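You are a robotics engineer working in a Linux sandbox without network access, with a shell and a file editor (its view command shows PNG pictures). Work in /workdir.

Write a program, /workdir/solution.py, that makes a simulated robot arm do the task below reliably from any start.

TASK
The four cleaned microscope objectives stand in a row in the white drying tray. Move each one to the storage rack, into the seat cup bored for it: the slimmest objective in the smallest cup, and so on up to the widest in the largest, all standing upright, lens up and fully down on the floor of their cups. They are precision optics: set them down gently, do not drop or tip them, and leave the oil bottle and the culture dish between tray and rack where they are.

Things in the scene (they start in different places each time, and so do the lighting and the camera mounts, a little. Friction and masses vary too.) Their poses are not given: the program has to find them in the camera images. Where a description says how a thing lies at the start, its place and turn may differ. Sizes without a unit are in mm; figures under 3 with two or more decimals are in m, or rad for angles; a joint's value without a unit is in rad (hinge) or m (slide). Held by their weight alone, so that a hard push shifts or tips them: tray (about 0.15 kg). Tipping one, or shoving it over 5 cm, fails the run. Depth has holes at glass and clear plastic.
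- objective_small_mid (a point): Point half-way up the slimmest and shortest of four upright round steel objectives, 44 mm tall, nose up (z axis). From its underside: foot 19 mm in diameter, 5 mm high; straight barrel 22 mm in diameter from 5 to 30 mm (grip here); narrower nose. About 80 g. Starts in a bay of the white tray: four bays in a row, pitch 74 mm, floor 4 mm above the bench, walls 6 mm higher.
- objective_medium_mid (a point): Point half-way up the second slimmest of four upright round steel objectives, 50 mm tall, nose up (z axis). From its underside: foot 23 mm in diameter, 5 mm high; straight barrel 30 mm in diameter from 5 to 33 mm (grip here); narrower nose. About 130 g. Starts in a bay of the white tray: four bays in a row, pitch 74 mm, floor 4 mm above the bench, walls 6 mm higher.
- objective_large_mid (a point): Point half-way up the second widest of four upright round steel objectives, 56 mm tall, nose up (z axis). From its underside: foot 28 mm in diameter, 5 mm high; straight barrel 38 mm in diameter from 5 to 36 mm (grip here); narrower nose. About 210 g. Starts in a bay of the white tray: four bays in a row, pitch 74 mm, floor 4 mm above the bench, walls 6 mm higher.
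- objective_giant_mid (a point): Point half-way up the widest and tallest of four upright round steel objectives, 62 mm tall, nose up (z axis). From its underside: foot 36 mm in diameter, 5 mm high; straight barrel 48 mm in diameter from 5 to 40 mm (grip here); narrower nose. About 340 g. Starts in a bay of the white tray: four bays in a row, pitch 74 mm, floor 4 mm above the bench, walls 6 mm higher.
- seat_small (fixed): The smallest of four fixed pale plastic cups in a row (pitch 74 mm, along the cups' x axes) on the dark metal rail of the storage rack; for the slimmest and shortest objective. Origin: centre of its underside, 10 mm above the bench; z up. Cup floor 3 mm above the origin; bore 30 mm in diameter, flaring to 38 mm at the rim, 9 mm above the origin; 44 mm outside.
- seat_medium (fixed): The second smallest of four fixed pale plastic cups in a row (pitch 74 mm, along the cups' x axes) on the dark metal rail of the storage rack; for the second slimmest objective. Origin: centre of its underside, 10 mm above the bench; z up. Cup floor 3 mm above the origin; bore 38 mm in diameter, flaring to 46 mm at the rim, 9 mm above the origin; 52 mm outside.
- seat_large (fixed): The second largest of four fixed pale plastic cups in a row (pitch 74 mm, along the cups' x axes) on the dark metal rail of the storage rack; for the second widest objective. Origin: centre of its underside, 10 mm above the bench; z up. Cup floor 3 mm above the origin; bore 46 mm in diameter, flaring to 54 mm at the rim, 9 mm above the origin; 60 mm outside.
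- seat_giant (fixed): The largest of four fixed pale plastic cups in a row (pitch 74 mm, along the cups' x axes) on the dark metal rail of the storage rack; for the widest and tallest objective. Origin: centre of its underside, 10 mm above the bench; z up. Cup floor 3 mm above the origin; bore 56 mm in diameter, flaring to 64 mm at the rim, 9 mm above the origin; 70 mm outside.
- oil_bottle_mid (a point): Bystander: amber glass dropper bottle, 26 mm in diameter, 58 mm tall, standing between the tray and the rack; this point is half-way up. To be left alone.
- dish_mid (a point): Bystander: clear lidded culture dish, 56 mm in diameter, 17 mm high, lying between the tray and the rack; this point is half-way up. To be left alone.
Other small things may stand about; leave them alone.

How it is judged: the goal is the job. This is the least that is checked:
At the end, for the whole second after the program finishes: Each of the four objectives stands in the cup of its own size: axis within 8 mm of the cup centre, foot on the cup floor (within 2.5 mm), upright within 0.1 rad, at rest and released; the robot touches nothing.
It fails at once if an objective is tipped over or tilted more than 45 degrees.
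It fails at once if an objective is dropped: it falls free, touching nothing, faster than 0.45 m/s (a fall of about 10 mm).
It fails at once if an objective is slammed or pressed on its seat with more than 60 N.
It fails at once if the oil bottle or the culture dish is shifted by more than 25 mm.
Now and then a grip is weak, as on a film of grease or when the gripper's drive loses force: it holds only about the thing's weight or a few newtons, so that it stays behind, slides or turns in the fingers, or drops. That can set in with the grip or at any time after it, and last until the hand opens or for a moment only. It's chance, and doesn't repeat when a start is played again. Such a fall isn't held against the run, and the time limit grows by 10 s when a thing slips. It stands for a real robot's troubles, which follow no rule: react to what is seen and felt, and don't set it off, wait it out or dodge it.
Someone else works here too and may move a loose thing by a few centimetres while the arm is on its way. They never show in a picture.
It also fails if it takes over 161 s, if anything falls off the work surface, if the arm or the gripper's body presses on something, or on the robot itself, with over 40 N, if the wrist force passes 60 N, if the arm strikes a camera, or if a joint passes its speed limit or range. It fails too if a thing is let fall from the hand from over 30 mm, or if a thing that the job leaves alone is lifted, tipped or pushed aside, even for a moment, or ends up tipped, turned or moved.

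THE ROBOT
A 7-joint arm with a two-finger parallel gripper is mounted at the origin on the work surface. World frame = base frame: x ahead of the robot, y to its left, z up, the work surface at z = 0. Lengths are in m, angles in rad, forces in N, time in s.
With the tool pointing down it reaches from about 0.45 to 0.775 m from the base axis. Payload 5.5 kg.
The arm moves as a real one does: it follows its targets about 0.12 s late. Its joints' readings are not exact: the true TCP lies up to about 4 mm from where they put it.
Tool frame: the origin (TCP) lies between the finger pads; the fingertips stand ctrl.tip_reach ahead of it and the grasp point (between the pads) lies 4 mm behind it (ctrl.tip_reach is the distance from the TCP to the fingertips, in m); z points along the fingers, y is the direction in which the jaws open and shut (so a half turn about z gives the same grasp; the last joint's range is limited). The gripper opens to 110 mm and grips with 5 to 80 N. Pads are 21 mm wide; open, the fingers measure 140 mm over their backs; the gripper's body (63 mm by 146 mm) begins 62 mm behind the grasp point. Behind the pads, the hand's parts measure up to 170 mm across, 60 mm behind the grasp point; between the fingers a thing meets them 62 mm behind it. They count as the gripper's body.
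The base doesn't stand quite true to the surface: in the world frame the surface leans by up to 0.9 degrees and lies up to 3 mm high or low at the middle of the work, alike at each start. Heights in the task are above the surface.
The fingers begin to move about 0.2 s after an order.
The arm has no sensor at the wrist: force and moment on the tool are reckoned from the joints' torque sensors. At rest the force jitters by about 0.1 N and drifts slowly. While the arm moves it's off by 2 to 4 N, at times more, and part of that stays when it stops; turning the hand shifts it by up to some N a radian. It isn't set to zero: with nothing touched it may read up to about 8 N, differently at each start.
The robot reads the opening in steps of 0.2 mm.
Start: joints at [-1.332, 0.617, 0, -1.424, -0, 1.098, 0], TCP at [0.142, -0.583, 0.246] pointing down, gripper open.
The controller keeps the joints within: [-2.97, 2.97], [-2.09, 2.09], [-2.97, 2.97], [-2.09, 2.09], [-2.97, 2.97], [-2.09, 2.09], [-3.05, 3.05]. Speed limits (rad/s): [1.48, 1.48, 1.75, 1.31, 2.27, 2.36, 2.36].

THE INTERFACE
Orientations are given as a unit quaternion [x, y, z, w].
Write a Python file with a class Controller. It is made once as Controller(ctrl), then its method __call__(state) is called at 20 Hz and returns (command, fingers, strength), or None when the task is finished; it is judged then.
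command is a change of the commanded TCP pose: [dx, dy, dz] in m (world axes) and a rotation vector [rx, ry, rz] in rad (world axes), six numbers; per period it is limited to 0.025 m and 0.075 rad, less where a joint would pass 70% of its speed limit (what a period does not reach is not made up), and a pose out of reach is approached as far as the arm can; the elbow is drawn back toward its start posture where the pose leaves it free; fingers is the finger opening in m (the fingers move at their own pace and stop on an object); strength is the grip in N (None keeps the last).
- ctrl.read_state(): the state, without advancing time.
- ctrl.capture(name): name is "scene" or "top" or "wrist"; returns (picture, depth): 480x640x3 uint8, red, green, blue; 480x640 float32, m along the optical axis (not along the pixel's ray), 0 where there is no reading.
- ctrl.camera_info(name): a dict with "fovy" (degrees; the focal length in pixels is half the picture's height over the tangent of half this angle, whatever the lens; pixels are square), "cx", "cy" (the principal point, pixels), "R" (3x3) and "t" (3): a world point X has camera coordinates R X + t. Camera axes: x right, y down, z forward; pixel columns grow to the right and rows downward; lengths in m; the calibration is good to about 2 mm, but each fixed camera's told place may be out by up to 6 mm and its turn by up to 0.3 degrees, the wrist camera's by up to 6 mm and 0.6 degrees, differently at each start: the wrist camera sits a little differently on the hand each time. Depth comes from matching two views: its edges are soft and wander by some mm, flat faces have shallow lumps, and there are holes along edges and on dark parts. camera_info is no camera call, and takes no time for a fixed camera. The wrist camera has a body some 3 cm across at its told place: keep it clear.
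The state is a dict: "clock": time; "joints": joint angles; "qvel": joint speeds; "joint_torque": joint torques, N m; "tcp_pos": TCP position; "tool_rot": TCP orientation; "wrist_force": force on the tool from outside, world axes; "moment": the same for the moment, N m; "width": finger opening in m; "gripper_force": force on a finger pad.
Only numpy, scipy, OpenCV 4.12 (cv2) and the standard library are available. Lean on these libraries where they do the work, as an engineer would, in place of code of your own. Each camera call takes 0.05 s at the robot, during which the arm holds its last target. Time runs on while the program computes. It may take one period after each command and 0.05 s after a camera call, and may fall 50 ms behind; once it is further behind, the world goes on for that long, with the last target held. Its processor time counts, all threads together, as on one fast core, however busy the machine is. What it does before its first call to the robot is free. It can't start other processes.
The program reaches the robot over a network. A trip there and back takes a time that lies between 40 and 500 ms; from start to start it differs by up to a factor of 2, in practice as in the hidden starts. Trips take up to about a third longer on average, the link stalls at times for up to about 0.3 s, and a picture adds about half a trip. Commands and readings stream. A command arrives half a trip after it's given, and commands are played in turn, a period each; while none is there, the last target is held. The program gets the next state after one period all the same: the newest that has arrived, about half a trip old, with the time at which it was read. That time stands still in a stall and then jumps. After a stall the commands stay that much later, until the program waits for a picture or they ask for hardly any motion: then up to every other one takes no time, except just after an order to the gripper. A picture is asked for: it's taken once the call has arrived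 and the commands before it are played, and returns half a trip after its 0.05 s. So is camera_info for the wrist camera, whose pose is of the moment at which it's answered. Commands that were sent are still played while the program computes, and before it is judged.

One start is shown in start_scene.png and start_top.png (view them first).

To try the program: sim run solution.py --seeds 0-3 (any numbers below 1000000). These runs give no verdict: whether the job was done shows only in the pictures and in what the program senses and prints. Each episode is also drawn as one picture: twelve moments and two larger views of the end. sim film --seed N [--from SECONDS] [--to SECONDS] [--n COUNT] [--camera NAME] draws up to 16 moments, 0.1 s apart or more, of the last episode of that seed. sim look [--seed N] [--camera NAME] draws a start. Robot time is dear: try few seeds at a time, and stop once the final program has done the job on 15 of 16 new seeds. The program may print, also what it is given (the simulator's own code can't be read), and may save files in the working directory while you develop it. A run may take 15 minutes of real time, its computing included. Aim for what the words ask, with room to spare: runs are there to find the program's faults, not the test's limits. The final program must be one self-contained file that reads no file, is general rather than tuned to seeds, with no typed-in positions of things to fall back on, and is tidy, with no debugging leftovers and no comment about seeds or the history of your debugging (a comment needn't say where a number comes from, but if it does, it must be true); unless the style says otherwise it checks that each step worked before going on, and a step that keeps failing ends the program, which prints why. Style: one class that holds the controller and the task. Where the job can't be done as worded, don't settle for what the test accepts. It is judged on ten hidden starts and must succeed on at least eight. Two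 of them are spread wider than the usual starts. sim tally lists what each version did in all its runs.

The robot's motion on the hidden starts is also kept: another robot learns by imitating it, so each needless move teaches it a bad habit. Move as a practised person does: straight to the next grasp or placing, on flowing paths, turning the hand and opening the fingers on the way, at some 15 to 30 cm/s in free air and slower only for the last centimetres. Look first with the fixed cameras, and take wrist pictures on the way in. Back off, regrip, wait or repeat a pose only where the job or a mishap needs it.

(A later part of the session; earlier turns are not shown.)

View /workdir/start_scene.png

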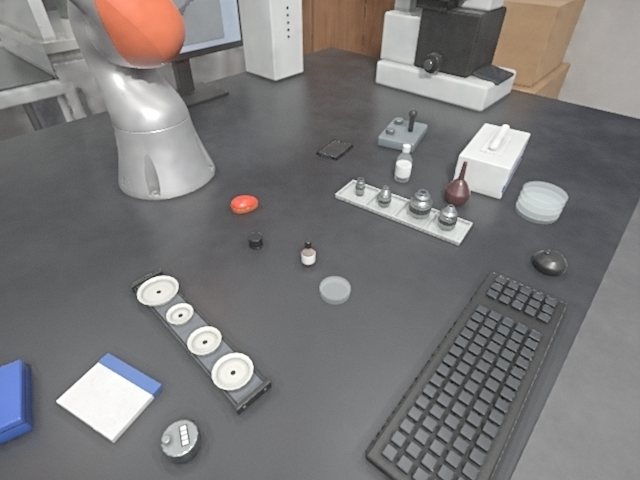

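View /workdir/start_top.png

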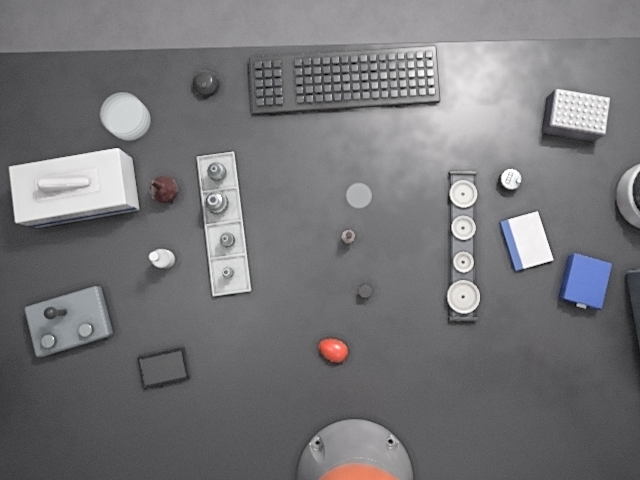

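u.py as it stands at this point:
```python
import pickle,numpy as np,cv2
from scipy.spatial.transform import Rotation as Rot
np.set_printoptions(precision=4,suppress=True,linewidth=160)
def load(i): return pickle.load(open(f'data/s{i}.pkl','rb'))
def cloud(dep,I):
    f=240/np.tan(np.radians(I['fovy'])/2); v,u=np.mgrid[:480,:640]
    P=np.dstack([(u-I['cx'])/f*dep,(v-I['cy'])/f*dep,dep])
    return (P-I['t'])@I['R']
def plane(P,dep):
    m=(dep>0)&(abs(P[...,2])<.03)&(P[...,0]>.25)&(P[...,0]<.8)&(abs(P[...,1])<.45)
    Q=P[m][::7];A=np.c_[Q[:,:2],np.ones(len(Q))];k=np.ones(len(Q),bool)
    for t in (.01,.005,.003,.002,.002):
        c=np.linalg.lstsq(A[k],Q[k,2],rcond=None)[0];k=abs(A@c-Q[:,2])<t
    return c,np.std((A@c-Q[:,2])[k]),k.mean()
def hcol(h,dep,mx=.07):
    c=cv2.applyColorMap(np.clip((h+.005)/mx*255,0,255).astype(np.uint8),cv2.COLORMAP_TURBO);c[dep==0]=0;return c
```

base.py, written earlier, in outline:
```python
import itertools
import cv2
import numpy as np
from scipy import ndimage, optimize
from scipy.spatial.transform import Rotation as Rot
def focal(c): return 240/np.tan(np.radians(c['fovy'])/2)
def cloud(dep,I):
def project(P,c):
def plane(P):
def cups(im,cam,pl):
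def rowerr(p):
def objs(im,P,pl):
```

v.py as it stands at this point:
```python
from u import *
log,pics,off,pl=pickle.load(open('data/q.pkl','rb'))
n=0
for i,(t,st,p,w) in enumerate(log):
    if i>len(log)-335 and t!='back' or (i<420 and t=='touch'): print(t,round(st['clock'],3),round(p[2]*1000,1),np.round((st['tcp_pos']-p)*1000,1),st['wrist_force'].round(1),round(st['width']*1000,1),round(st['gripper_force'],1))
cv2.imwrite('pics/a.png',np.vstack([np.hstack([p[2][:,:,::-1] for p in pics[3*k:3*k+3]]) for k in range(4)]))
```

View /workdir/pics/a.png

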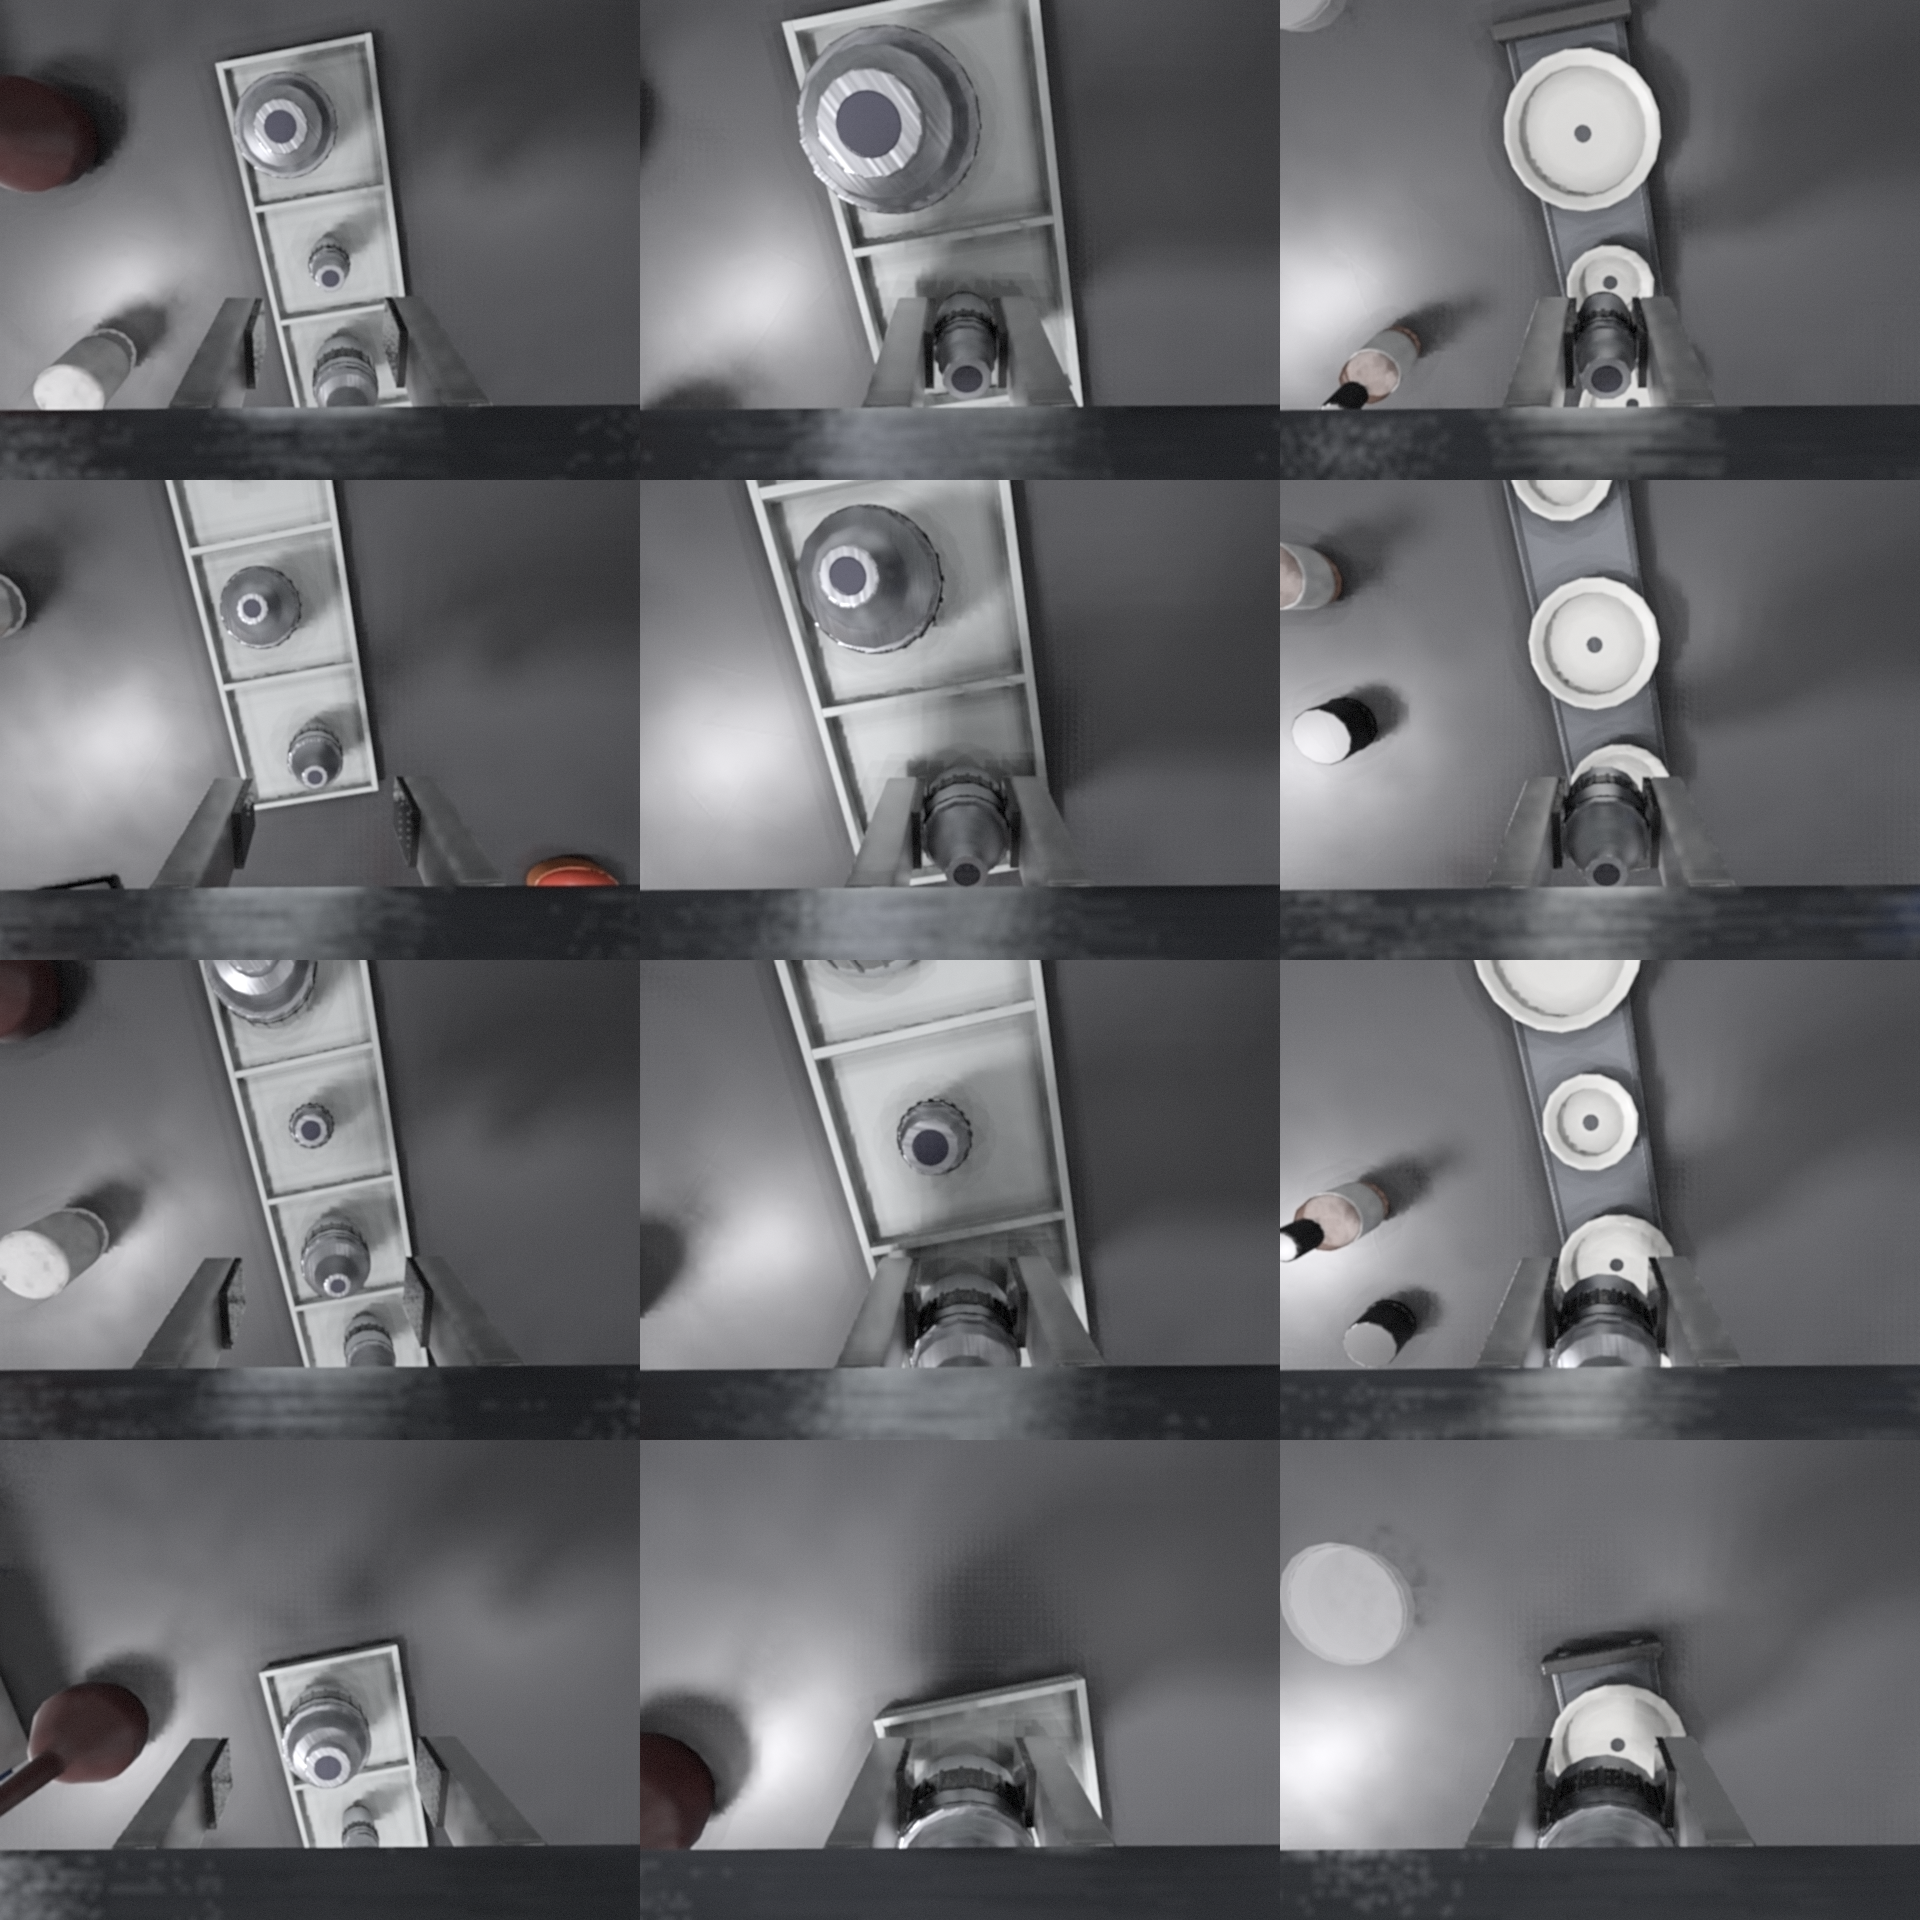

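```bash
cd /workdir; cat > v.py <<'E'
from u import *
from base import *
log,pics,off,pl=pickle.load(open('data/q.pkl','rb'))
J=np.array([l[1]['joints'] for l in log]);X=np.array([l[1]['tcp_pos'] for l in log])
print(J.min(0),J.max(0),np.hypot(*X[:,:2].T).min(),X[np.hypot(*X[:,:2].T).argmin()])
def fk(q,L):
    R=np.eye(3);p=np.zeros(3)
    for a,s,qi,l in zip('zyzyzyz',[1,1,1,-1,1,1,1],q,[L[0],L[1],0,L[2],0,L[3],0]):
        R=R@Rot.from_euler(a,s*qi).as_matrix();p=p+R[:,2]*l
    return p
r=optimize.least_squares(lambda L:np.concatenate([fk(q,L)-x for q,x in zip(J[::20],X[::20])]),[.36,.42,.4,.275]);print(r.x,abs(r.fun).max())
last=None
for t,st,p,w in log:
    if t!=last: print(t,st['clock'],p,(st['tcp_pos']-p)*1000,st['joints'][[3,6]],st['width'],st['gripper_force'],st['wrist_force'][2])
    last=t
c=np.zeros((1500,1800,3),np.uint8)
for tag,k,im,dep,I,st in pics:
    P=cloud(dep,I)
    if tag=='obj':
        Q=P[(np.linalg.norm(P[...,:2]-st['tcp_pos'][:2],axis=2)<.042)&(P[...,2]<.072)]
        top=np.percentile(Q[:,2],99.3);xy=Q[Q[:,2]>top-.003,:2].mean(0)
        r=np.linalg.norm(Q[:,:2]-xy,axis=1);z0=np.median(Q[(r>RAD[k]+.004)&(r<RAD[k]+.01)&(Q[:,2]<.01),2]);print(k,xy,z0,top-z0)
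        c[(720-(Q[:,2]-z0)*1e4).astype(int),np.minimum(r*1e4,440).astype(int)+450*k]=255
    if tag=='held':
        Q=P[(np.linalg.norm(P[...,:2]-xy,axis=2)<.035)&(P[...,2]<.07)&(abs(P[...,1]-xy[1])<RAD[k]*.6)];r=np.linalg.norm(Q[:,:2]-xy,axis=1)
        c[(1450-(Q[:,2]-z0)*1e4).astype(int).clip(0,1499),np.minimum(r*1e4,440).astype(int)+450*k]=255
for k in range(4):
    for j in range(4): c[:,450*k+100*j,2]=255
for j in range(7): c[720-100*j,:,1]=150;c[1450-100*j,:,1]=150
cv2.imwrite('pics/a.png',c)
cv2.imwrite('pics/b.png',np.vstack([np.hstack([hcol(np.nan_to_num(cloud(p[3],p[4])[...,2]),p[3],.035 if p[0]=='cup' else .07) for p in pics[3*k:3*k+3]]) for k in (0,1,3)]))
E
python3 v.py
```

View /workdir/pics/a.png

View /workdir/pics/b.png

```text
[-1.332   0.4431 -0.0126 -2.0914 -0.1742  0.381  -0.3638] [ 0.5138  1.1     0.2335 -1.1699  0.0017  1.0983  0.5535] 0.4076866268942613 [0.4076 0.0091 0.1111]
[0.36   0.42   0.4    0.2755] 3.1163960301228144e-13
to 0.0 [ 0.1423 -0.5825  0.2455] [-0.424  -0.4535  0.0302] [-1.4244  0.    ] 0.110554 0.0 -4.932970965726923
down 5.9917 [0.5348 0.2516 0.0994] [-0.0057  0.0975  0.5577] [-1.5315  0.5387] 0.046926999999999996 0.0 -6.339387268024897
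close 7.675 [0.5347 0.2484 0.0191] [-0.0867 -0.0278  0.3745] [-1.5251  0.4996] 0.046926999999999996 0.0 -5.87525904432167
lift 8.675 [0.5347 0.2484 0.0201] [-0.0231 -0.0026 -1.0435] [-1.5249  0.4803] 0.021543 24.999331533908844 -6.397884223449963
back 12.9583 [ 0.548  -0.142   0.0708] [-0.0296  0.0094 -0.8108] [-1.6176 -0.2427] 0.021543 24.999234974384308 -5.658062500630143
touch 16.9667 [0.5347 0.2484 0.0266] [-0.0609 -0.0204 10.5207] [-1.5309  0.4373] 0.021543 24.999300241470337 -7.110875149218019
open 18.5167 [0.5347 0.2484 0.0166] [0.7182 0.3233 1.3831] [-1.5229  0.4363] 0.021543 25.08288323879242 45.83364770058817
to 20.0667 [0.5345 0.2483 0.11  ] [  0.3346   0.1188 -15.6819] [-1.5369  0.4356] 0.046926999999999996 0.0 -4.862323969240702
down 23.0667 [0.3868 0.2109 0.0994] [ 0.1933 -0.0975  0.561 ] [-2.007   0.4988] 0.054943 0.0 -5.9578481945070045
close 24.7583 [0.3803 0.2145 0.0189] [-0.015  -0.0091  8.2889] [-2.0085  0.5132] 0.054943 0.0 -5.9735323247434335
lift 25.7583 [0.3803 0.2145 0.02  ] [-0.0045  0.0132 -1.0212] [-2.0052  0.5132] 0.029559 24.98467057943344 -5.079782279960872
back 30.05 [ 0.402  -0.164   0.0708] [14.5358  3.6211  0.2277] [-1.9832 -0.3635] 0.029559 24.981641471385956 -5.54272757071806
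touch 34.2083 [0.3803 0.2145 0.0264] [14.5918  3.6083 22.6478] [-1.9642  0.5036] 0.029559 24.981423318386078 -7.025631613329258
open 35.9583 [0.3803 0.2145 0.0144] [14.9913  3.6564  1.685 ] [-1.9526  0.503 ] 0.029559 25.01479983329773 46.526033656231284
to 37.5083 [0.3804 0.2146 0.11  ] [ 14.6648   3.6717 -11.9963] [-1.9675  0.5028] 0.054943 0.0 -5.322603499698808
down 40.5083 [0.4653 0.2386 0.0994] [14.7158  3.7411  1.5188] [-1.7012  0.4655] 0.062959 0.0 -5.956557687796526
close 42.2 [0.4605 0.2343 0.0189] [14.5011  3.5717  1.3459] [-1.7104  0.4616] 0.062959 0.0 -7.000999549273248
lift 43.2 [0.4605 0.2343 0.0199] [14.5512  3.6    -0.0906] [-1.7102  0.4614] 0.034068 23.212719932198524 -7.217863771011821
back 47.475 [ 0.474  -0.154   0.0708] [14.5249  3.6205  0.1258] [-1.7872 -0.293 ] 0.034068 23.232116550207138 -5.744824278803225
touch 51.4417 [0.4605 0.2343 0.0264] [14.5305  3.5766 16.6537] [-1.7175  0.4625] 0.034068 23.232992067933083 -8.128277215552743
open 53.0417 [0.4605 0.2343 0.0159] [15.5879  3.6319  1.9375] [-1.708   0.4618] 0.033233 22.90170595049858 33.38804219838394
to 54.5917 [0.4607 0.2343 0.11  ] [ 14.5786   3.6555 -10.8133] [-1.7218  0.4618] 0.062959 0.0 -5.984625654819479
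down 57.6 [0.6099 0.2645 0.0994] [14.6839  3.5568  1.5168] [-1.1732  0.4042] 0.072979 0.0 -4.41054467269128
close 59.275 [0.6064 0.2662 0.0193] [14.4947  3.573   1.3116] [-1.1726  0.4083] 0.072979 0.0 -5.235278651057332
lift 60.2833 [0.6064 0.2662 0.0203] [14.661   3.5377 -0.0041] [-1.1723  0.4082] 0.039411999999999996 21.424010172486305 -4.892256179479652
back 64.5583 [ 0.62   -0.13    0.0708] [14.4663  3.6317  0.009 ] [-1.3117 -0.1922] 0.039411999999999996 21.320127099752426 -6.6631507232508245
touch 68.525 [0.6064 0.2662 0.0268] [14.4676  3.5446 20.6091] [-1.1813  0.4082] 0.039411999999999996 21.319821774959564 -9.653327127768287
open 70.125 [0.6064 0.2662 0.0163] [15.6669  3.5497  2.3098] [-1.1699  0.4081] 0.037742 20.523230721009895 25.60130111259388
0 [0.5341 0.2486] 0.0002484408474757067 0.04498787783278334
1 [0.3799 0.2158] 0.00025943304211218174 0.050841247037282135
2 [0.4608 0.2355] 0.00023431607241032224 0.05675545311279493
3 [0.6064 0.2662] 0.0004888098430217829 0.06280654449946566
```

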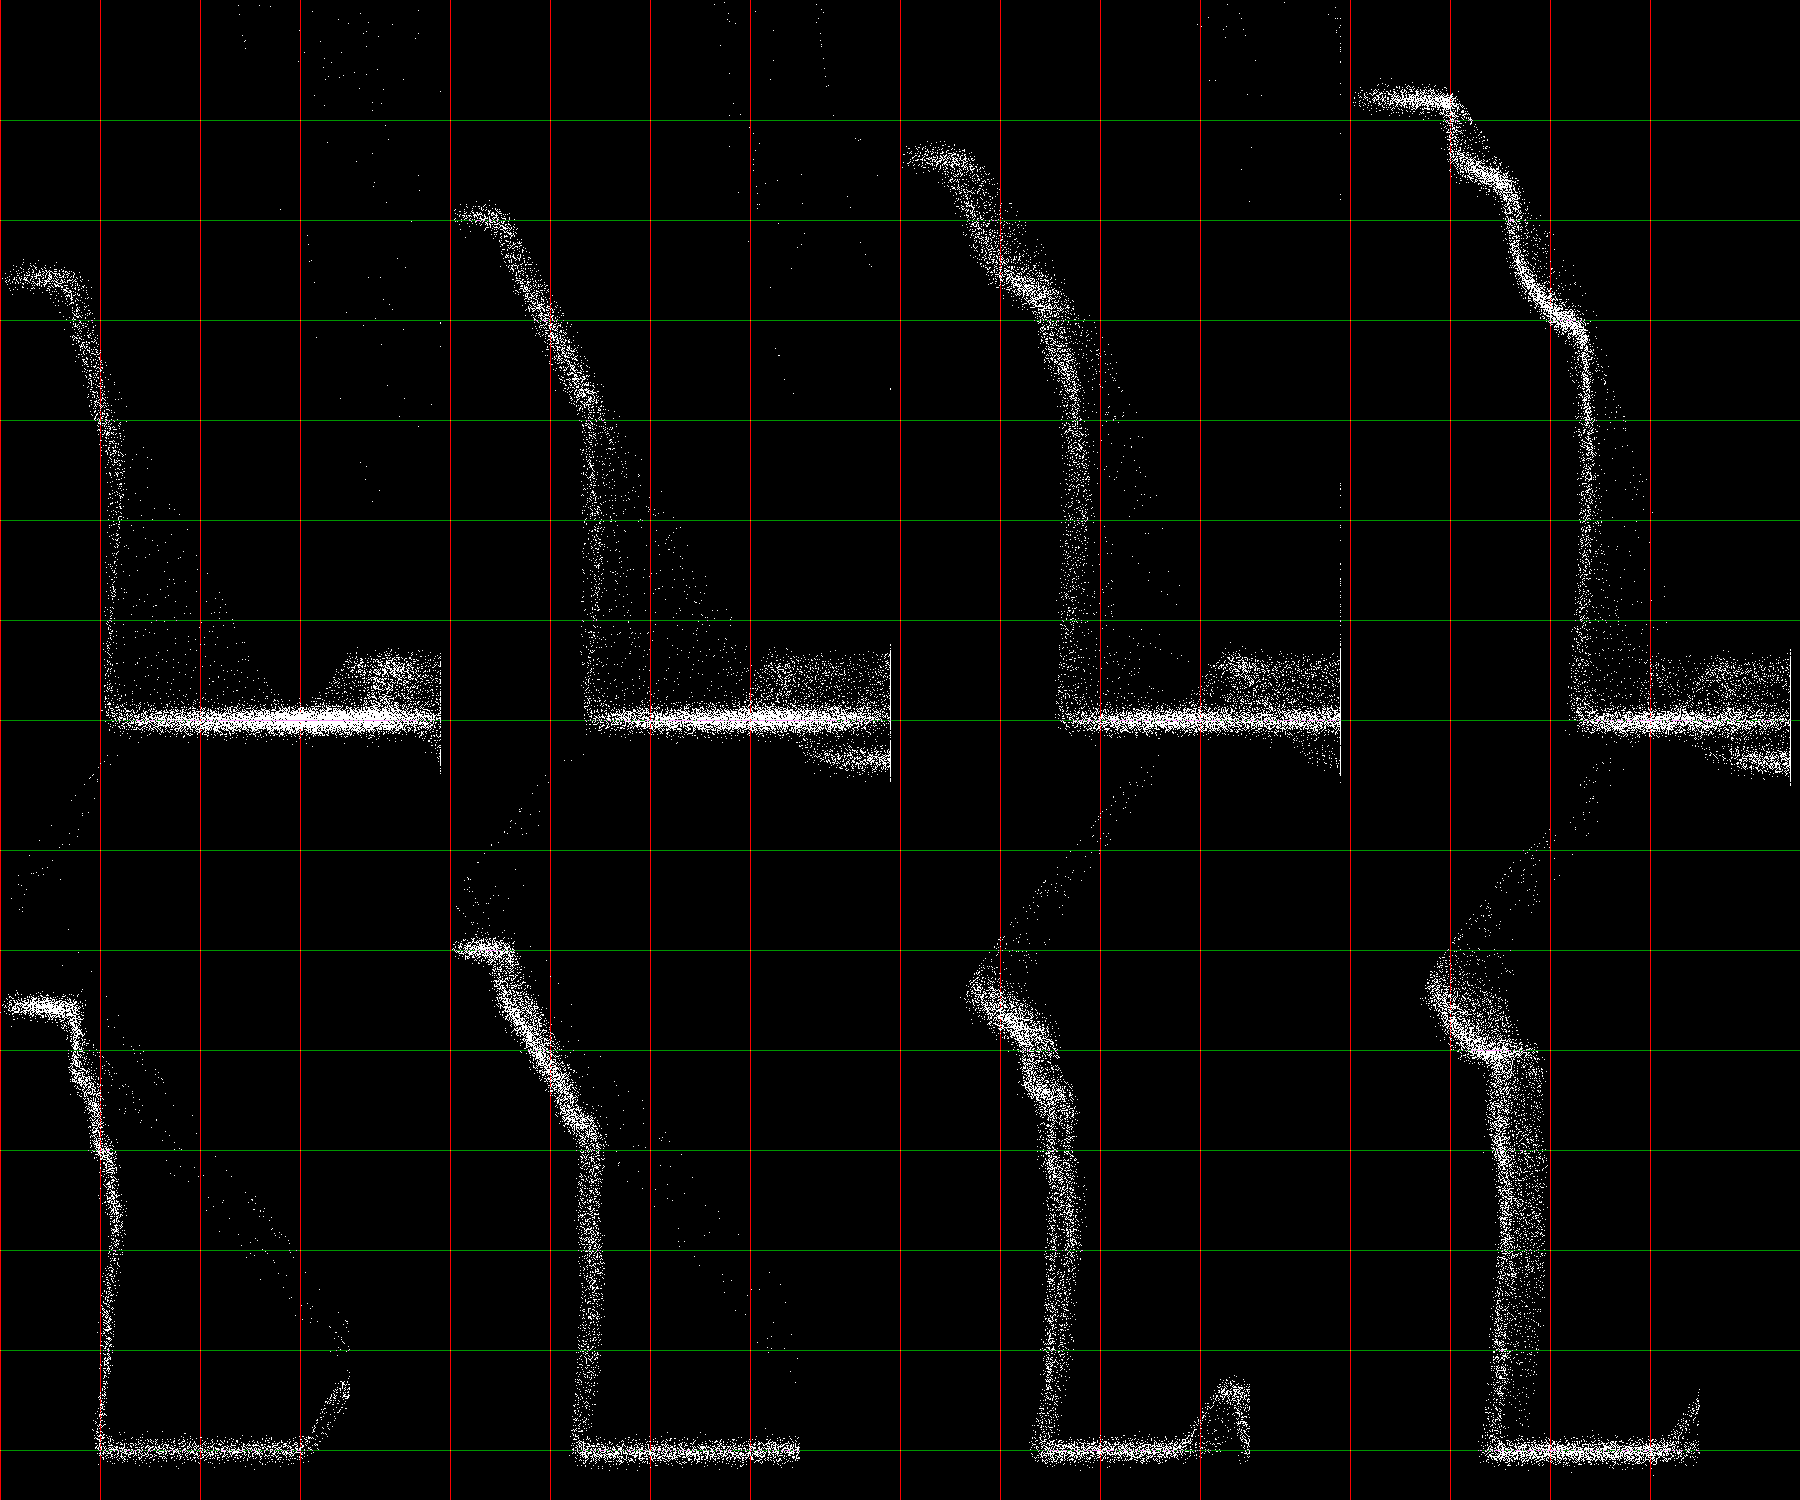

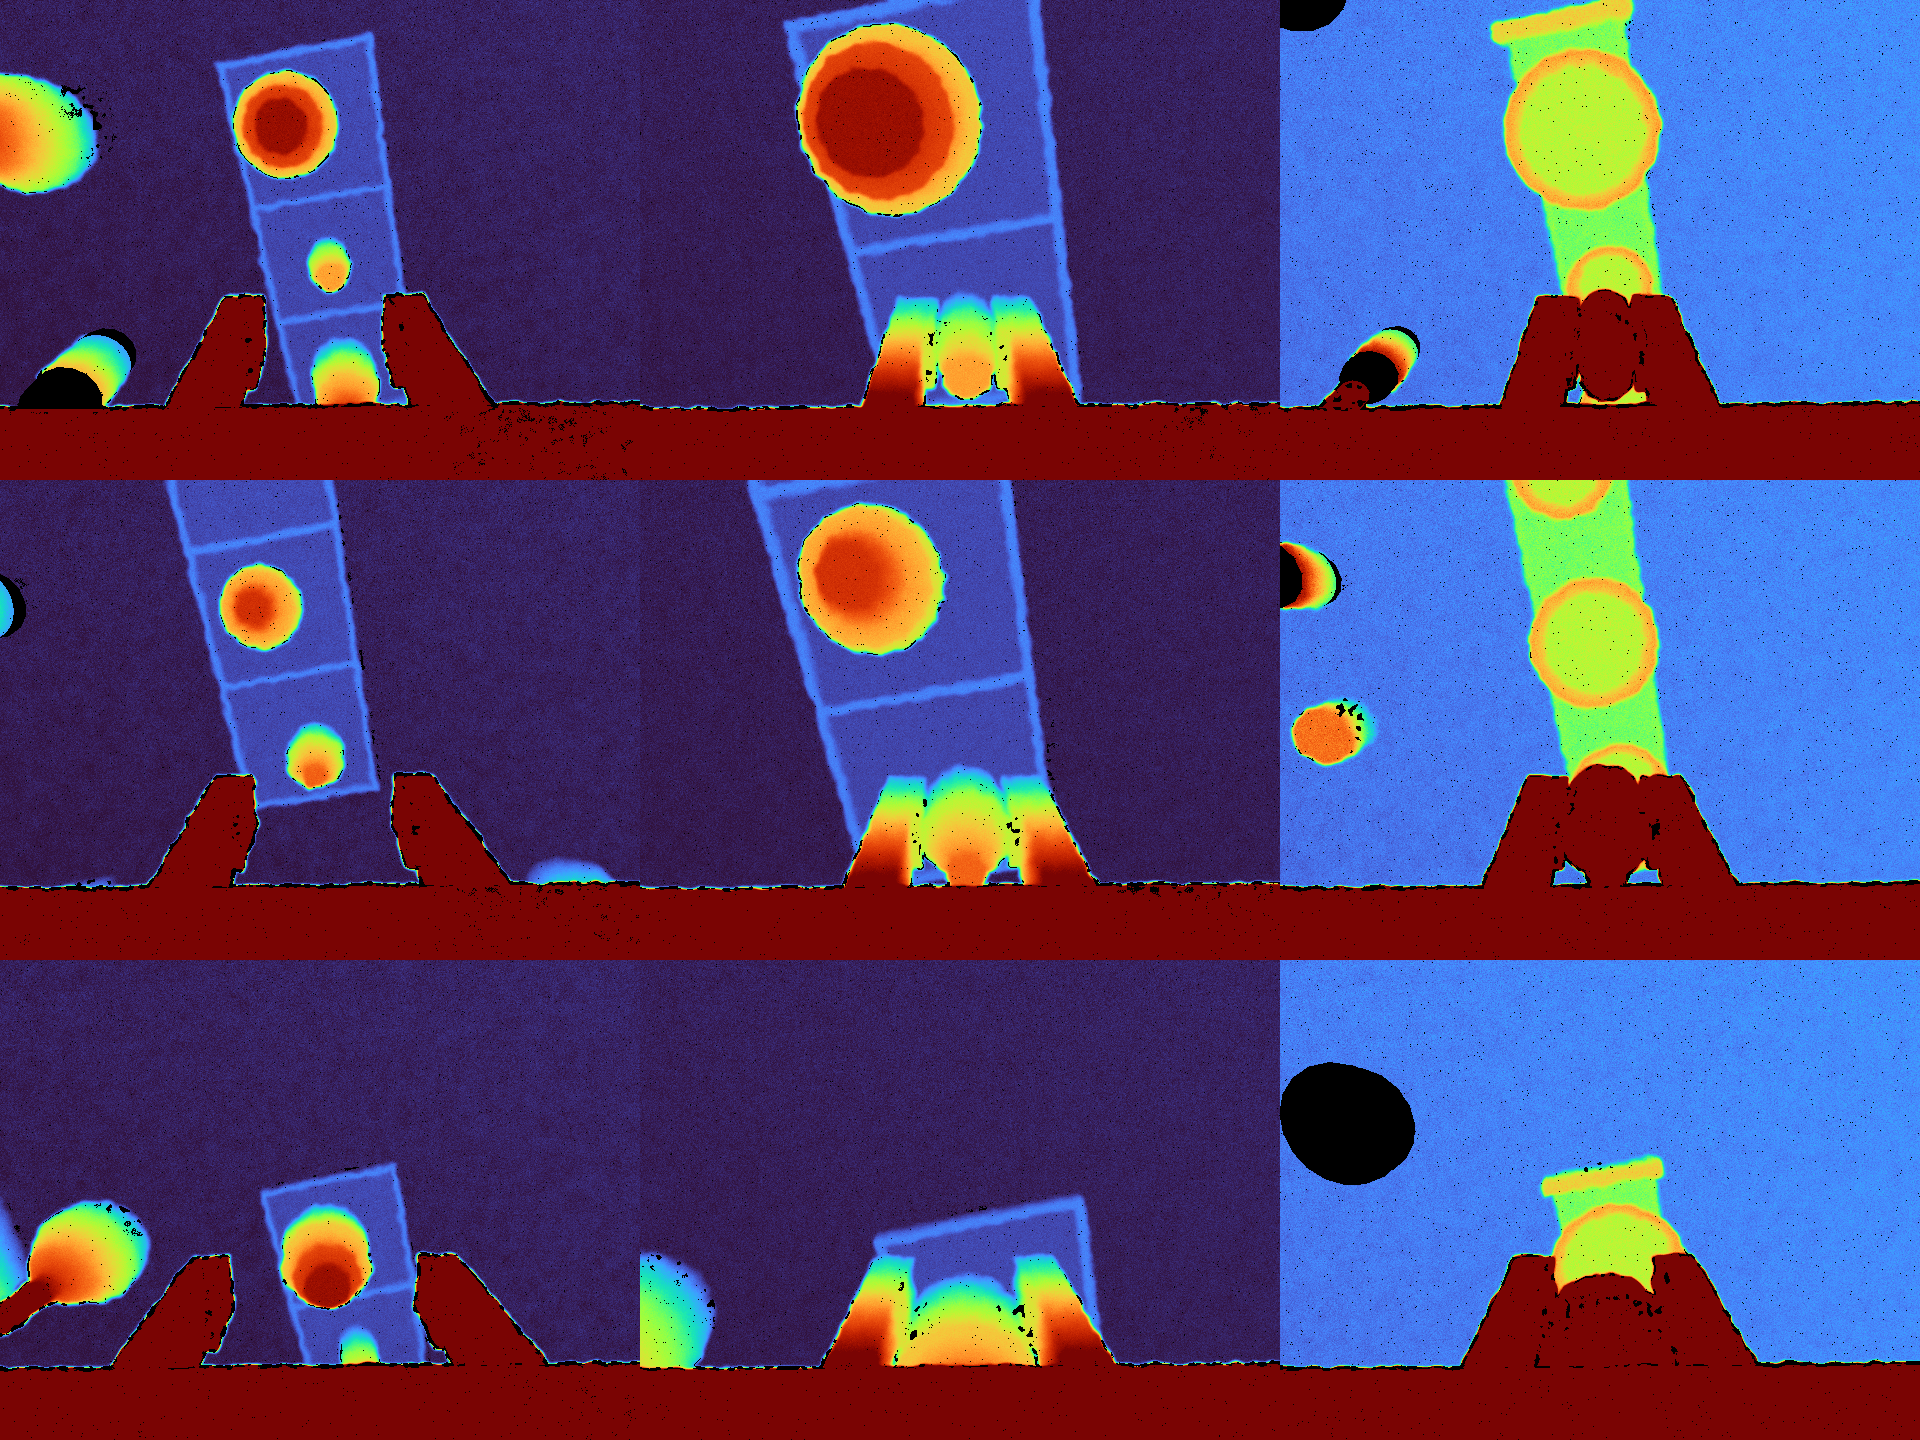

